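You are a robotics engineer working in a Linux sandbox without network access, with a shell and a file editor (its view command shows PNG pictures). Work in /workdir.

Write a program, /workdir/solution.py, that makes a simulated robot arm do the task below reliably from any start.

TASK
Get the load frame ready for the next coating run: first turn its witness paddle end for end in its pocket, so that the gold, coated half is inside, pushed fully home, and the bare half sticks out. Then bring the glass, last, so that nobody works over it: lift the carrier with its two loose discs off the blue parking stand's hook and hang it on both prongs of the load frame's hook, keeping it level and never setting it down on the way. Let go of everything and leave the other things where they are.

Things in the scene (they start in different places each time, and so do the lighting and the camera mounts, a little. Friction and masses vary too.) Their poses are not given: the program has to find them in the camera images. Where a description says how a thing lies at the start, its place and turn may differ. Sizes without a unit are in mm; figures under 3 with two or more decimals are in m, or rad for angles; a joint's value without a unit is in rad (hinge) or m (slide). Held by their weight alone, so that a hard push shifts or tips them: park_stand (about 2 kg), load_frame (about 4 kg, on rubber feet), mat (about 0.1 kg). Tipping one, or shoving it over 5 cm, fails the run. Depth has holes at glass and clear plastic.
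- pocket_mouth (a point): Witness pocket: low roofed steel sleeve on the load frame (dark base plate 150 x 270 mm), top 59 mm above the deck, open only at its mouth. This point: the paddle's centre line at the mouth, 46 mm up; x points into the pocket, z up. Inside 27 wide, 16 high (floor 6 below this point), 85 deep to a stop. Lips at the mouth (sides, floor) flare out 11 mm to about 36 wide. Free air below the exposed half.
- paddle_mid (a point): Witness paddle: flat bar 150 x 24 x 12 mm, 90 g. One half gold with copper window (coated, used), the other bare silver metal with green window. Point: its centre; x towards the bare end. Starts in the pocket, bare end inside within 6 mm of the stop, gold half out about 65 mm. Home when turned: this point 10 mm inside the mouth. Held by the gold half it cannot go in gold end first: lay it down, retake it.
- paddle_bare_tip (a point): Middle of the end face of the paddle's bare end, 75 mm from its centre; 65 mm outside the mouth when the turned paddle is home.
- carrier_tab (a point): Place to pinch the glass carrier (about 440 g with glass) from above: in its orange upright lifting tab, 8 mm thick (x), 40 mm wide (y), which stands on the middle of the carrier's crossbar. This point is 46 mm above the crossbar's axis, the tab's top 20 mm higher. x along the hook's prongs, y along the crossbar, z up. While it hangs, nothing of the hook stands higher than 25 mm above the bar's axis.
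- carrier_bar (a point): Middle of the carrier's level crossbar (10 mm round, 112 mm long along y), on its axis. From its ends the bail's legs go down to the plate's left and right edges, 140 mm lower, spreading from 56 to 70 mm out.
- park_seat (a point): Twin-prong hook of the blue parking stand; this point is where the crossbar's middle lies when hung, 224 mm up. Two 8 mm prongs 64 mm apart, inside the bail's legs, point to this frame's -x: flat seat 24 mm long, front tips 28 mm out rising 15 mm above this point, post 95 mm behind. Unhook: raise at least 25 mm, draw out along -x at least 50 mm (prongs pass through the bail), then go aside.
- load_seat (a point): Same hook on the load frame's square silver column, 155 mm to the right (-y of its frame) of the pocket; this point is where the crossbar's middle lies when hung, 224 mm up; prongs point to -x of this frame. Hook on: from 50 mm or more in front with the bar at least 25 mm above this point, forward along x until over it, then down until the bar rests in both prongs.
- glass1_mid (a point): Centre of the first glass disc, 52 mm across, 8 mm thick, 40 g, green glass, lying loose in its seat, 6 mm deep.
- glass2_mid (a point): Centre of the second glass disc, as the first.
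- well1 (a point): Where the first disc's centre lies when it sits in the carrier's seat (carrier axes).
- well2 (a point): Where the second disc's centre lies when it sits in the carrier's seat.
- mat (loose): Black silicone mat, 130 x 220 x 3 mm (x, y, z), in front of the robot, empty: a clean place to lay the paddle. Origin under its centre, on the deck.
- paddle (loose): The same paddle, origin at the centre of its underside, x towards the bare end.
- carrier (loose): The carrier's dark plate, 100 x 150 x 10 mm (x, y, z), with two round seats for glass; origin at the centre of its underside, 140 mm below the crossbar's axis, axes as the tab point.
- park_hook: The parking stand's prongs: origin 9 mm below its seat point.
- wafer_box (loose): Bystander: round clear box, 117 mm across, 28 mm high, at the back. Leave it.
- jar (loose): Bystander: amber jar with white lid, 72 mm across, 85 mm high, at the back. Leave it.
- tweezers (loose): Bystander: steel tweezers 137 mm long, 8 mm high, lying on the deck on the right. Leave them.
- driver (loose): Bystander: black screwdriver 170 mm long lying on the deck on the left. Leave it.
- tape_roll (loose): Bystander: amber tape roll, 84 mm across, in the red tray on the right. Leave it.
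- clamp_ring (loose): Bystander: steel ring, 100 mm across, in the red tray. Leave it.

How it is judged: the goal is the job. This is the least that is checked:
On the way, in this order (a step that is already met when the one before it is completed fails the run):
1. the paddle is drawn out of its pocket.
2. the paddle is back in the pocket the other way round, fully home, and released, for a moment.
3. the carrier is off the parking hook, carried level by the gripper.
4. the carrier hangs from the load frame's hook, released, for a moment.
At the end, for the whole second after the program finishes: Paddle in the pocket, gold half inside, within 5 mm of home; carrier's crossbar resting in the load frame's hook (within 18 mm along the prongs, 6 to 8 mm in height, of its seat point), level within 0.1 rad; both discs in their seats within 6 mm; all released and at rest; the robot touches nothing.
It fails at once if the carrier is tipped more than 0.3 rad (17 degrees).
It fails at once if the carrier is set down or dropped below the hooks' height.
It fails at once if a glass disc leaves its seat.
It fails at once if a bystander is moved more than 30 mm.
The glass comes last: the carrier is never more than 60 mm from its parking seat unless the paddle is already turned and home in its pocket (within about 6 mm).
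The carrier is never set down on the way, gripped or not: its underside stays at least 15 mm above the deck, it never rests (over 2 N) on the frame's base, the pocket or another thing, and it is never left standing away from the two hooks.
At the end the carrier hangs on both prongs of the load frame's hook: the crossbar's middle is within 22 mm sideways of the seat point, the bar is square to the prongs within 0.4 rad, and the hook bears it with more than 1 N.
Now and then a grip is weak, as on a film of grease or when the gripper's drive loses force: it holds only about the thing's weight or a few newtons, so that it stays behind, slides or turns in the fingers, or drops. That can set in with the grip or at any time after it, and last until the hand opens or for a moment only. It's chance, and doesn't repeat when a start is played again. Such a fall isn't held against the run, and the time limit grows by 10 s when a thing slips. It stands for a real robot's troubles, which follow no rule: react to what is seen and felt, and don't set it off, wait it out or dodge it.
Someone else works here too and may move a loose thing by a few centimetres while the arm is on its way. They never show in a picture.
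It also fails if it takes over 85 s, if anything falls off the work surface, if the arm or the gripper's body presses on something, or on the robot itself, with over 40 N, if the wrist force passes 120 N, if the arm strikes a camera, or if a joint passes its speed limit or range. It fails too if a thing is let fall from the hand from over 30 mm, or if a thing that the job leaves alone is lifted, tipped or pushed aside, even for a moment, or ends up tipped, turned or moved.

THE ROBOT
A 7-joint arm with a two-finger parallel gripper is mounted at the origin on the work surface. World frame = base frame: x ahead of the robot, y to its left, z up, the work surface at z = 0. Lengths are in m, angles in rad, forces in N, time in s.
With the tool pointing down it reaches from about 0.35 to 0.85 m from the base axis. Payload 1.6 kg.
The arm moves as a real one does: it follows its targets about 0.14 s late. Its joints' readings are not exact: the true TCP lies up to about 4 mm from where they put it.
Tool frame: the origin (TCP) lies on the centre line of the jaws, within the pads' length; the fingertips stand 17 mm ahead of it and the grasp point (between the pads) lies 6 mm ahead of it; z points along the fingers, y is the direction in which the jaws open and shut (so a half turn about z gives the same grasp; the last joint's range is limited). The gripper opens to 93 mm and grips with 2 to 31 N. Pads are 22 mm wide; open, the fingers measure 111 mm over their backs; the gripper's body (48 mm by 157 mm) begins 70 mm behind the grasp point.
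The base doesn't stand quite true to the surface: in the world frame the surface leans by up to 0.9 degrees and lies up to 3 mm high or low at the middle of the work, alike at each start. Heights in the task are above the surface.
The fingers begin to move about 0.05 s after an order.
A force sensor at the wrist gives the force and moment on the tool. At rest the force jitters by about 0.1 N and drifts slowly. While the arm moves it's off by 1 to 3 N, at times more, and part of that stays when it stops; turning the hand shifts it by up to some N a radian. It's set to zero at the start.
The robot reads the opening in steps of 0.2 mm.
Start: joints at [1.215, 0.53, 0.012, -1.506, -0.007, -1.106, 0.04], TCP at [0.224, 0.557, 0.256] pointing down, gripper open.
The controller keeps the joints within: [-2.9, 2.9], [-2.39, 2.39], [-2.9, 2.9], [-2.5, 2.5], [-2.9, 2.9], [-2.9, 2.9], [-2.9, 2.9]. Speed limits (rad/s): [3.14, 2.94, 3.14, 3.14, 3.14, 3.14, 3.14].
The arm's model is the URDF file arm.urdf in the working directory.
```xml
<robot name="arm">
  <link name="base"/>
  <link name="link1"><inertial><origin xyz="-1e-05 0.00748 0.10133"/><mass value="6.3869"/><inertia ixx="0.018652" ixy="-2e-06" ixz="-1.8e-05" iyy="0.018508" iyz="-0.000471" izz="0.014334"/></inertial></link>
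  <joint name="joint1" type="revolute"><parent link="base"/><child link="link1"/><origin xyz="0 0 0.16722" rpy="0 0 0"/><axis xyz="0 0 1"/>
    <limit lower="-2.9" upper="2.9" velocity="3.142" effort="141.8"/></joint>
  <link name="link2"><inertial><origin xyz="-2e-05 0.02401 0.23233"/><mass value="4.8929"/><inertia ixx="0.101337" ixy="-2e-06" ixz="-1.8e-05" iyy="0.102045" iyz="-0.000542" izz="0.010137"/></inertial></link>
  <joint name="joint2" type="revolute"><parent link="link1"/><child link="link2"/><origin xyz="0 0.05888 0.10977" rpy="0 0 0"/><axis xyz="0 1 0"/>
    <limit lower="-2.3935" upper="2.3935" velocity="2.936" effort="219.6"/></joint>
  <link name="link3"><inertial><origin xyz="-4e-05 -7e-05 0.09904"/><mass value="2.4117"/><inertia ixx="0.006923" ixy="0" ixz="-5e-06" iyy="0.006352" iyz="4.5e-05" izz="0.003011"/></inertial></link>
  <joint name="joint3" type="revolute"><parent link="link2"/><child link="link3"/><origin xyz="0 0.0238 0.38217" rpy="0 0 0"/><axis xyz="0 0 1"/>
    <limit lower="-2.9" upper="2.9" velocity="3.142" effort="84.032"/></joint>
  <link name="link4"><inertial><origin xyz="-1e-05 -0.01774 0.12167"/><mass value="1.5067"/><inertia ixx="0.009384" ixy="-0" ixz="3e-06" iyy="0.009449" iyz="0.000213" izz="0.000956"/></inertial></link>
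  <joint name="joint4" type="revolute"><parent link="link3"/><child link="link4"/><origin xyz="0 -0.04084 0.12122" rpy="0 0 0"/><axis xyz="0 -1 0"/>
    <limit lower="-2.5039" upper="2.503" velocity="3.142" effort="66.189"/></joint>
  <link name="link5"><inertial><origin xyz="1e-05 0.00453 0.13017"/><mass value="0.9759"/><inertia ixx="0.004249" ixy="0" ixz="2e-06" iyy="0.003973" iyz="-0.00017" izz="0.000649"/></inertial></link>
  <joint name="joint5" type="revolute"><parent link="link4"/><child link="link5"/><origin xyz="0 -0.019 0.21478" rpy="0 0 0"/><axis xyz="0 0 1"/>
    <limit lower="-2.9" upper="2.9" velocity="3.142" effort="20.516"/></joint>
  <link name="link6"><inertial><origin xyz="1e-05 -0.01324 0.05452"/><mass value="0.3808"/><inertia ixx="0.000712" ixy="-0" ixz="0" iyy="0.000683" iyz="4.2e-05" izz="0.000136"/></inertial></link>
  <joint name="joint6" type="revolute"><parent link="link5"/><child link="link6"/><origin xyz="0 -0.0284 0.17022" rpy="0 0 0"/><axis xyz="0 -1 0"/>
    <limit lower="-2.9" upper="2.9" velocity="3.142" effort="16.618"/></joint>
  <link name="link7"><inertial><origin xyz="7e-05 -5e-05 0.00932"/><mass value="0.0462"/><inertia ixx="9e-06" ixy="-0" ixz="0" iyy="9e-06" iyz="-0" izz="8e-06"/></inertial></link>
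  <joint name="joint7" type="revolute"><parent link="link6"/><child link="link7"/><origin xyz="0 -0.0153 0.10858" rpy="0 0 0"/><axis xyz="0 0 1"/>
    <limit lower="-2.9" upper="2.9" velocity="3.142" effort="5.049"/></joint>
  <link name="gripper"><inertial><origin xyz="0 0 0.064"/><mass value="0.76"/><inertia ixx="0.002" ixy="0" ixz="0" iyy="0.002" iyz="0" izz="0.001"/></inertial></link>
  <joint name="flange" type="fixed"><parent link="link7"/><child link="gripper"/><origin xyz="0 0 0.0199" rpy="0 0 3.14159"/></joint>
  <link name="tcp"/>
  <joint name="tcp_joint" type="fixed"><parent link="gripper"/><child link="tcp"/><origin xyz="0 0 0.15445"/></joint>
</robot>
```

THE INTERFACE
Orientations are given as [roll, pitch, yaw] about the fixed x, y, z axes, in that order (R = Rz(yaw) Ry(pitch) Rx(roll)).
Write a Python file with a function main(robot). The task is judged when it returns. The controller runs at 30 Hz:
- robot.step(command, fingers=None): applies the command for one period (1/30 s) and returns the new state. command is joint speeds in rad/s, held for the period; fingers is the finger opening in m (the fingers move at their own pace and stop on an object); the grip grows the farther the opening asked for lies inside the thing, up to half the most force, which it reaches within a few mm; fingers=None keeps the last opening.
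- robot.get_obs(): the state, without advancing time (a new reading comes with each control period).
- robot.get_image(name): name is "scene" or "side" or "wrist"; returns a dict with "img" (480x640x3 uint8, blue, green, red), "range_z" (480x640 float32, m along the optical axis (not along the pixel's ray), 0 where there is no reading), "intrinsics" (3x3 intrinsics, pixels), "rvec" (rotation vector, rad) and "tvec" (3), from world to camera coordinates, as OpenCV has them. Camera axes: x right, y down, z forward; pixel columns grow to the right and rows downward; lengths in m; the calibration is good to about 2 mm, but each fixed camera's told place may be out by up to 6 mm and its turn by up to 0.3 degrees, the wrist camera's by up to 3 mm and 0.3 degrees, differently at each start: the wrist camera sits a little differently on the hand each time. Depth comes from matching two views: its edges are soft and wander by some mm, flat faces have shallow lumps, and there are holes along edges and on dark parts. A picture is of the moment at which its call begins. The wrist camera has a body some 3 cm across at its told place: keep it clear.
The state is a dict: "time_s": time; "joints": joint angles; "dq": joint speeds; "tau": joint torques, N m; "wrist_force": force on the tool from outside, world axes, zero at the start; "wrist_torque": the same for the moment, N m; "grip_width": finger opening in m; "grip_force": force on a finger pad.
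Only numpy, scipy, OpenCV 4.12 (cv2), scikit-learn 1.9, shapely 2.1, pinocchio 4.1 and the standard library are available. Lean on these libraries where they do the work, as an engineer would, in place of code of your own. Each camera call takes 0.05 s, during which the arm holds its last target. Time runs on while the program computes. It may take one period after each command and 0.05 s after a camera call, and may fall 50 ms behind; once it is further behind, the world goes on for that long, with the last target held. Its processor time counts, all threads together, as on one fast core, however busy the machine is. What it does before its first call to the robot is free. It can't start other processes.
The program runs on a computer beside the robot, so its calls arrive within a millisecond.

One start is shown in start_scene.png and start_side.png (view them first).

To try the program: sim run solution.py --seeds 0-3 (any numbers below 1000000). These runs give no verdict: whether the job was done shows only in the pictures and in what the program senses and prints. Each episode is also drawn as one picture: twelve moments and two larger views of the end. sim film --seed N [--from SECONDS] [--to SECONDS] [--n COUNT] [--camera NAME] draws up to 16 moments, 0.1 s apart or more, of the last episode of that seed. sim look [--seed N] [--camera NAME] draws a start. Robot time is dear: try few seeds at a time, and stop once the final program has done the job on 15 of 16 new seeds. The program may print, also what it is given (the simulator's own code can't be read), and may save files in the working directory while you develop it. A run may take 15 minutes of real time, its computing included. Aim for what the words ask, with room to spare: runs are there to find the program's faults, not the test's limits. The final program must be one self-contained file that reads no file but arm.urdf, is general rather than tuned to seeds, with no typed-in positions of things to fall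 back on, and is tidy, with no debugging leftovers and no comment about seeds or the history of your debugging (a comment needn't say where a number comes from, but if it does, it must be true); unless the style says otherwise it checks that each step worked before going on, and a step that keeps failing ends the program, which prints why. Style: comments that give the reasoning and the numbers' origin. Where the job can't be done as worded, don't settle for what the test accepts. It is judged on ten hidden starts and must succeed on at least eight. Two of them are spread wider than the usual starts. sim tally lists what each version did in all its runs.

View /workdir/start_scene.png

View /workdir/start_side.png

```bash
cd /workdir; ls -la; sim --help; sim run --help; sim look --help; sim film --help; nproc; python3 -V
```

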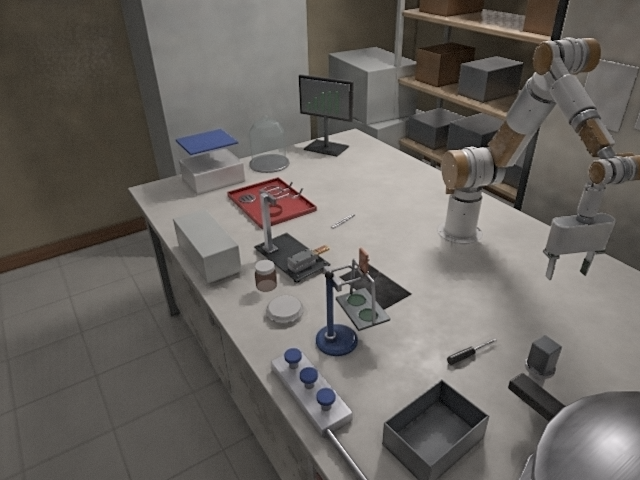

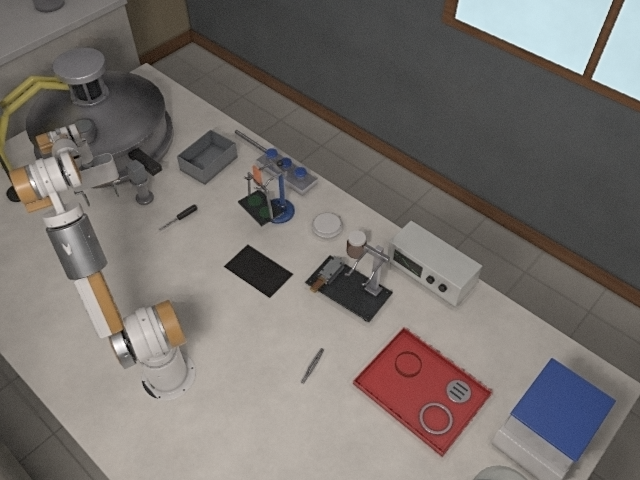

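```text
total 832
drwxr-xr-x  3 agent agent   4096 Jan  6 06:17 .
drwxr-xr-x 23 root  root    4096 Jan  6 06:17 ..
-rw-r--r--  1 agent agent   3467 Jan  1  1970 arm.urdf
drwxr-xr-x  2 agent agent   4096 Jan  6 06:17 pics
-rw-r--r--  1 agent agent 406538 Jan  1  1970 start_scene.png
-rw-r--r--  1 agent agent 425750 Jan  1  1970 start_side.png
usage: sim [-h] {run,look,film,tally} ...

positional arguments:
  {run,look,film,tally}

options:
  -h, --help            show this help message and exit
usage: sim run [-h] [--seeds SEEDS] [--film] program

positional arguments:
  program

options:
  -h, --help     show this help message and exit
  --seeds SEEDS
  --film
usage: sim look [-h] [--seed SEED] [--camera CAMERA]

options:
  -h, --help       show this help message and exit
  --seed SEED
  --camera CAMERA
usage: sim film [-h] [--seed SEED] [--from START] [--to STOP] [--n N]
                [--camera CAMERA]

options:
  -h, --help       show this help message and exit
  --seed SEED
  --from START
  --to STOP
  --n N
  --camera CAMERA
4
Python 3.13.15
```

```bash
cd /workdir; mkdir -p dev data; cat > dev/grab.py <<'E'
import numpy as np, pickle, time
def main(robot):
    o=robot.get_obs(); print(o)
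    d={n:robot.get_image(n) for n in ("scene","side","wrist")}
    d['obs']=o
    for n in ("scene","side","wrist"): print(n,d[n]['intrinsics'],d[n]['rvec'],d[n]['tvec'])
    pickle.dump(d,open('data/start_%d.pkl'%int(time.time()*1000),'wb'))
E
sim run dev/grab.py --seeds 0; ls data pics; sim tally; for s in 1 2 3; do sim look --seed $s --camera side; done; ls pics
```

```text
seed 0: ran (1.45 s)
  peaks (forces smoothed over 0.04 s; joint_speed as a share of its limit): {'wrist_N': 0.02, 'joint_speed': 0.0}
  printed:
    {'time_s': 0.0, 'joints': array([ 1.21518693,  0.52991661,  0.01186537, -1.5056512 , -0.00659075,
           -1.1061228 ,  0.04040235]), 'dq': array([-6.71477929e-04, -2.76604943e-04, -4.83019250e-04, -4.05911405e-05,
           -1.00587318e-04,  1.70095888e-03,  2.39361430e-04]), 'tau': array([ 3.50135393e-01, -3.15254880e+01, -1.14050293e+00,  9.52691091e+00,
           -4.00387758e-01, -5.76309691e-03,  1.80855464e-02]), 'wrist_force': array([0., 0., 0.]), 'wrist_torque': array([-0.00145594, -0.00094176, -0.00218997]), 'grip_force': 0.0, 'grip_width': 0.093288}
    scene [[496.49058924   0.         321.21052131]
     [  0.         496.49058924 239.78630486]
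     [  0.           0.           1.        ]] [ 0.69955824  2.48421928 -1.30591318] [ 0.53333183 -0.0213827   1.91298358]
    side [[616.86837289   0.         311.26183268]
     [  0.         616.86837289 236.66162369]
     [  0.           0.           1.        ]] [ 2.29721549 -0.97319384  0.36452524] [-0.47035541  0.40529222  1.91923028]
    wrist [[470.5540419    0.         320.7855137 ]
     [  0.         470.5540419  238.70558673]
     [  0.           0.           1.        ]] [-2.82565375  0.54610465  0.07054347] [-0.00960884  0.54543468  0.55328665]
1 run
data:
start_1799216276371.pkl

pics:
version 1, dev/grab.py: 1 runs, on seeds 0; peak wrist force 0 N, highest fall 0 mm, largest shift of a thing to be left alone 0 mm
The program as it stands hasn't run.
picture: /workdir/pics/look_1.png
picture: /workdir/pics/look_2.png
picture: /workdir/pics/look_3.png
look_1.png
look_2.png
look_3.png
```

```bash
cd /workdir; cat > dev/v0.py <<'E'
import pickle,glob,cv2,numpy as np,pinocchio as pin
d=pickle.load(open(glob.glob('data/start*')[0],'rb'))
m=pin.buildModelFromUrdf('arm.urdf');dd=m.createData()
pin.framesForwardKinematics(m,dd,d['obs']['joints']);T=dd.oMf[m.getFrameId('tcp')].homogeneous
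np.set_printoptions(precision=4,suppress=True)
print(T)
def cam(c):
    R=cv2.Rodrigues(c['rvec'])[0];M=np.eye(4);M[:3,:3]=R.T;M[:3,3]=-R.T@c['tvec'];return M
print(np.linalg.inv(T)@cam(d['wrist']))
outs=[]
for n in('scene','side'):
    print(cam(d[n]))
    c=d[n];z=c['range_z'];K=c['intrinsics'];v,u=np.mgrid[:480,:640]
    P=np.stack([(u-K[0,2])/K[0,0]*z,(v-K[1,2])/K[1,1]*z,z],-1)@cam(c)[:3,:3].T+cam(c)[:3,3]
    h=cv2.applyColorMap(np.clip((P[...,2]+.02)/.32*255,0,255).astype('u1'),cv2.COLORMAP_TURBO);h[z==0]=0
    x,y=(200,170) if n=='scene' else (190,130)
    outs.append(np.hstack([cv2.resize(a[y:y+200,x:x+240],None,fx=3.5,fy=3.5,interpolation=cv2.INTER_CUBIC) for a in (c['img'],h)]))
cv2.imwrite('pics/a.png',np.vstack(outs))
cv2.imwrite('pics/b.png',np.vstack([np.hstack([d['wrist']['img'],cv2.imread('pics/look_1.png')[:480,:640]]),np.hstack([cv2.imread('pics/look_%d.png'%i)[:480,:640] for i in(2,3)])]))
E
python3 dev/v0.py
```

View /workdir/pics/a.png

View /workdir/pics/b.png

```text
[[ 0.3735  0.9276 -0.0001  0.2241]
 [ 0.9276 -0.3735 -0.      0.5566]
 [-0.0001 -0.0001 -1.      0.2555]
 [ 0.      0.      0.      1.    ]]
[[ 0.0013 -0.9645 -0.2641  0.0722]
 [ 1.      0.0007  0.0024  0.008 ]
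 [-0.0021 -0.2641  0.9645 -0.1341]
 [ 0.      0.      0.      1.    ]]
[[-0.8539  0.2977 -0.4268  1.2783]
 [ 0.5204  0.4834 -0.7039  1.0794]
 [-0.0032 -0.8232 -0.5677  1.0702]
 [ 0.      0.      0.      1.    ]]
[[ 0.6919 -0.5538  0.4633 -0.3392]
 [-0.7219 -0.5435  0.4284 -0.9414]
 [ 0.0146 -0.6308 -0.7758  1.7515]
 [ 0.      0.      0.      1.    ]]
```

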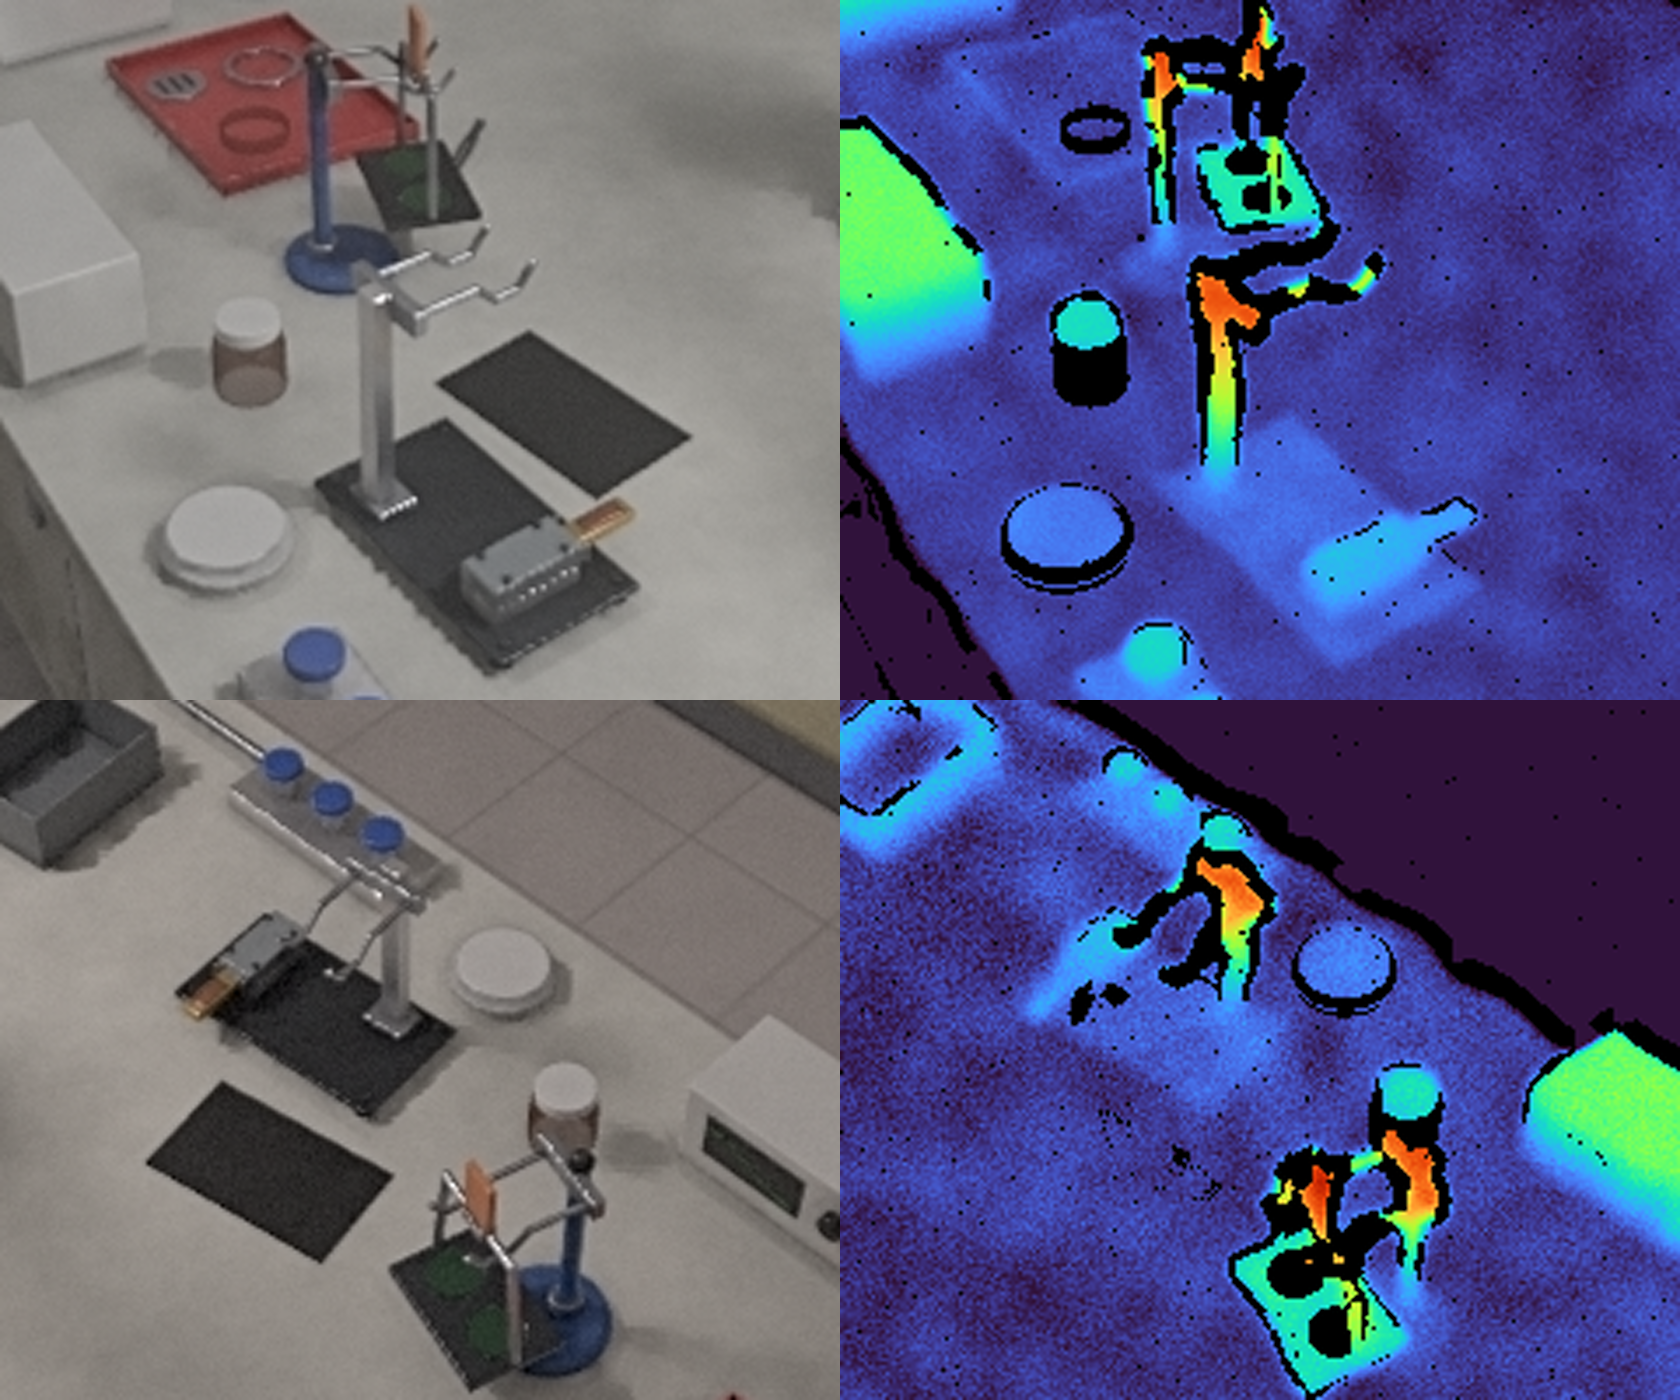

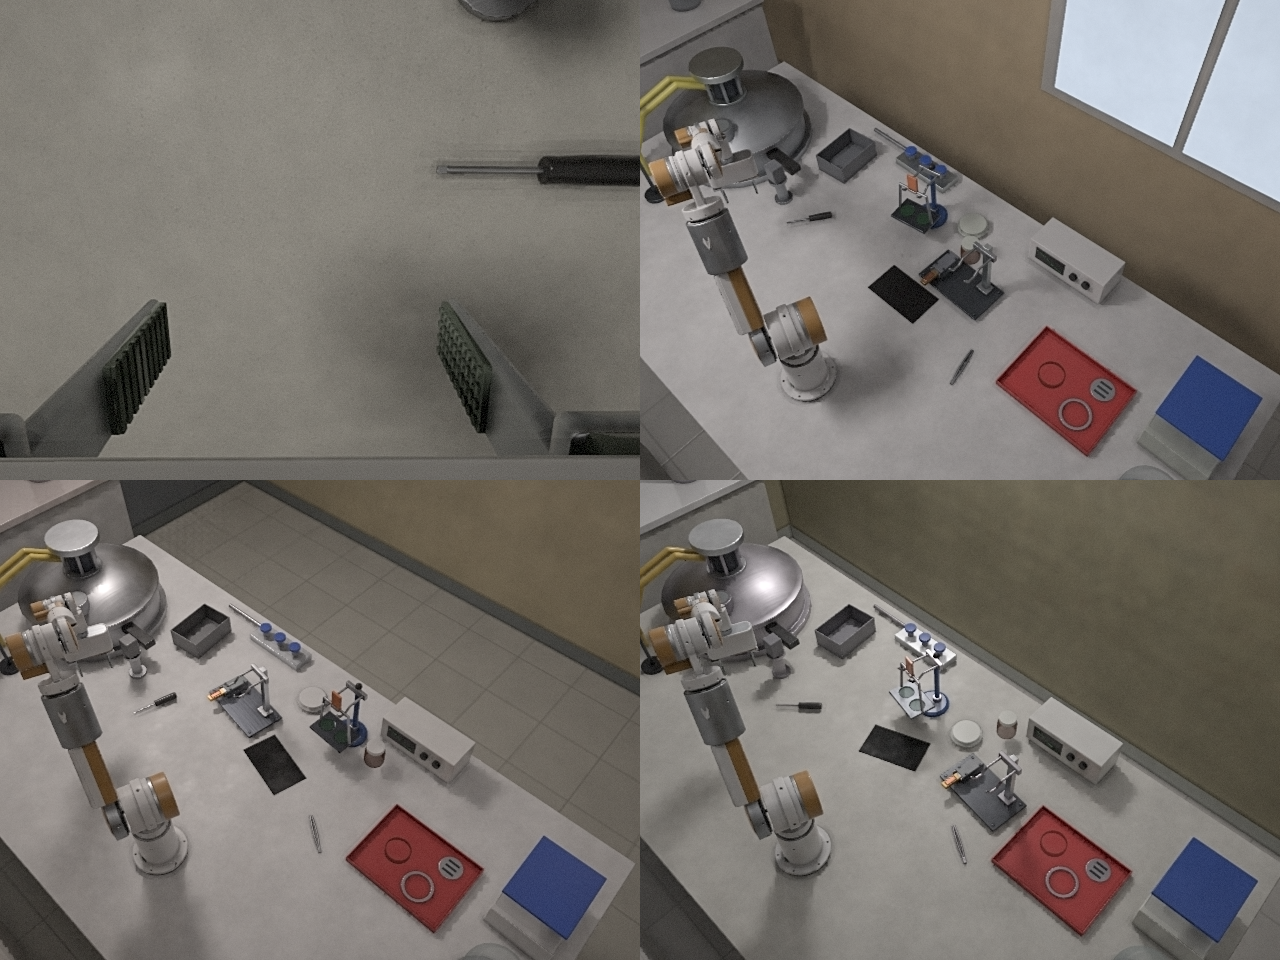

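```bash
cd /workdir; cat > dev/collect.py <<'E'
import numpy as np, pickle, time, cv2, pinocchio as pin
from scipy.spatial.transform import Rotation as Ro
m=pin.buildModelFromUrdf('arm.urdf');dd=m.createData();F=m.getFrameId('tcp')
def fk(q):
    pin.framesForwardKinematics(m,dd,q);return dd.oMf[F].homogeneous.copy()
def down(y): return Ro.from_euler('xyz',[np.pi,0,y]).as_matrix()
def ik(q,p,R):
    q=q.copy()
    for i in range(4):
        T=fk(q);e=np.r_[p-T[:3,3],pin.log3(R@T[:3,:3].T)]
        J=pin.computeFrameJacobian(m,dd,q,F,pin.LOCAL_WORLD_ALIGNED);k=[0,1,3,4,5,6]
        q[k]+=np.linalg.solve(J[:,k],e)
    return q
def cloud(c):
    R=cv2.Rodrigues(c['rvec'])[0];z=c['range_z'];K=c['intrinsics'];v,u=np.mgrid[:480,:640]
    return (np.stack([(u-K[0,2])/K[0,0]*z,(v-K[1,2])/K[1,1]*z,z],-1)-c['tvec'])@R
def main(robot):
    o=robot.get_obs();q=o['joints'].copy();D={};log=[]
    T=fk(q);S=dict(q=q,p=T[:3,3],y=np.arctan2(T[1,0],T[0,0]))
    def snap(k,n='wrist'):
        D[k]=robot.get_image(n);D[k]['obs']=robot.get_obs();D[k]['qt']=S['q'].copy()
    def go(p,y,t,k=None):
        p=np.array(p);N=int(t*30)
        for i in range(1,N+11):
            s=min(1,i/N);s=s**3*(10-15*s+6*s*s)
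            qn=ik(S['q'],S['p']+s*(p-S['p']),down(S['y']+s*(y-S['y'])))
            o=robot.step((qn-S['q'])*30);S['q']=qn;log.append((o,qn))
        S['p']=p;S['y']=y
        if k:snap(k)
    for n in('scene','side','wrist'):snap(n,n)
    A=[];B=[];H=[]
    for n in('scene','side'):
        P=cloud(D[n]);h=cv2.cvtColor(D[n]['img'],cv2.COLOR_BGR2HSV)
        ok=(D[n]['range_z']>0)&(P[...,0]>.36)&(P[...,0]<.85)&(abs(P[...,1])<.42)
        og=ok&(h[...,0]>5)&(h[...,0]<25)&(h[...,1]>90)&(h[...,2]>60)
        A.append(P[og&(P[...,2]>.22)&(P[...,2]<.31)]);B.append(P[og&(P[...,2]>.03)&(P[...,2]<.07)]);H.append(P[ok&(P[...,2]>.15)&(P[...,2]<.25)])
    tab=np.median(np.vstack(A),0);pad=np.median(np.vstack(B),0);H=np.vstack(H)
    col=np.median(H[(np.linalg.norm(H[:,:2]-tab[:2],axis=1)>.13)&(np.linalg.norm(H[:,:2]-pad[:2],axis=1)<.28)],0)
    post=np.median(H[(np.linalg.norm(H[:,:2]-tab[:2],axis=1)<.13)&(np.linalg.norm(H[:,:2]-tab[:2],axis=1)>.08)],0)
    d=col-pad;fy=np.arctan2(d[1],d[0])+np.arctan2(.155,np.sqrt(max(d[0]**2+d[1]**2-.155**2,.01)))
    d=post-tab;ty=np.arctan2(d[1],d[0])
    print(tab,pad,col,post,fy,ty)
    go([*S['p'][:2],.38],S['y'],.8)
    go([.5,0,.42],0,2,'over')
    go([tab[0],tab[1],.35],ty+np.pi/2,1.6,'tab')
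    go([tab[0],tab[1],.38],ty,1.2,'tab2')
    c,s=np.cos(fy),np.sin(fy)
    go([pad[0]+.03*c+.155*s,pad[1]+.03*s-.155*c,.33],fy,1.5,'hook')
    go([pad[0],pad[1],.3],fy,1,'frame')
    go([pad[0]+.02*c,pad[1]+.02*s,.16],fy,1,'p16')
    go([pad[0],pad[1],.09],fy,.8,'p09')
    D['log']=log
    pickle.dump(D,open('data/c_%d.pkl'%int(time.time()*1000),'wb'))
E
sim run dev/collect.py --seeds 0-3; cat > dev/show.py <<'E'
import sys,pickle,glob,cv2,numpy as np
sys.path.insert(0,'dev')
from collect import *
def hm(c,lo=-.01,hi=.3):
    h=cv2.applyColorMap(np.clip((cloud(c)[...,2]-lo)/(hi-lo)*255,0,255).astype('u1'),cv2.COLORMAP_TURBO);h[c['range_z']==0]=0;return h
if __name__=='__main__':
  D=pickle.load(open(sorted(glob.glob('data/c_*'))[int(sys.argv[1])],'rb'))
  r=[]
  for ks in(('over','tab','hook'),('frame','p16','p09')):
    r.append(np.hstack([D[k]['img'] for k in ks]));r.append(np.hstack([hm(D[k],hi=.3 if ks[0]=='over' else .08) for k in ks]))
  cv2.imwrite('pics/a.png',np.vstack(r))
E
python3 dev/show.py 0
```

View /workdir/pics/a.png

```text
seed 0: ran (14.42 s, 0.06 s of it while the program computed)
  peaks (forces smoothed over 0.04 s; joint_speed as a share of its limit): {'wrist_N': 0.92, 'joint_speed': 0.76}
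  printed:
    [ 0.49262966 -0.23868312  0.24432181] [0.59839146 0.23543168 0.043114  ] [0.72201341 0.09543448 0.21886489] [ 0.57982272 -0.27609731  0.22073667] 0.13151929789212302 -0.4053348912935039
seed 1: ran (14.37 s)
  peaks (forces smoothed over 0.04 s; joint_speed as a share of its limit): {'wrist_N': 0.93, 'joint_speed': 0.76}
  printed:
    [0.64594752 0.15957177 0.24962112] [ 0.49741132 -0.05508822  0.05086508] [ 0.60386509 -0.19734889  0.21806531] [0.74824419 0.17389223 0.22077651] 0.06944658836817519 0.139085594651162
seed 2: ran (14.37 s)
  peaks (forces smoothed over 0.04 s; joint_speed as a share of its limit): {'wrist_N': 0.92, 'joint_speed': 0.76}
  printed:
    [ 0.67205399 -0.1300314   0.24585066] [0.52906812 0.32582401 0.03682567] [0.61095666 0.15416929 0.21707259] [ 0.77177813 -0.13646753  0.21938767] -0.17296585847612023 -0.06444993565201768
seed 3: ran (14.42 s, 0.05 s of it while the program computed)
  peaks (forces smoothed over 0.04 s; joint_speed as a share of its limit): {'wrist_N': 1.03, 'joint_speed': 0.76}
  printed:
    [0.61518252 0.14219179 0.24336516] [ 0.48164878 -0.18049464  0.03846482] [ 0.56716352 -0.34894935  0.21448235] [0.7238522  0.11684654 0.21735373] -0.13883029179440465 -0.22913585316734092
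seed 0 drawn, picture: /workdir/pics/film_5_0.png
seed 1 drawn, picture: /workdir/pics/film_5_1.png
seed 2 drawn, picture: /workdir/pics/film_5_2.png
seed 3 drawn, picture: /workdir/pics/film_5_3.png
4 run
```

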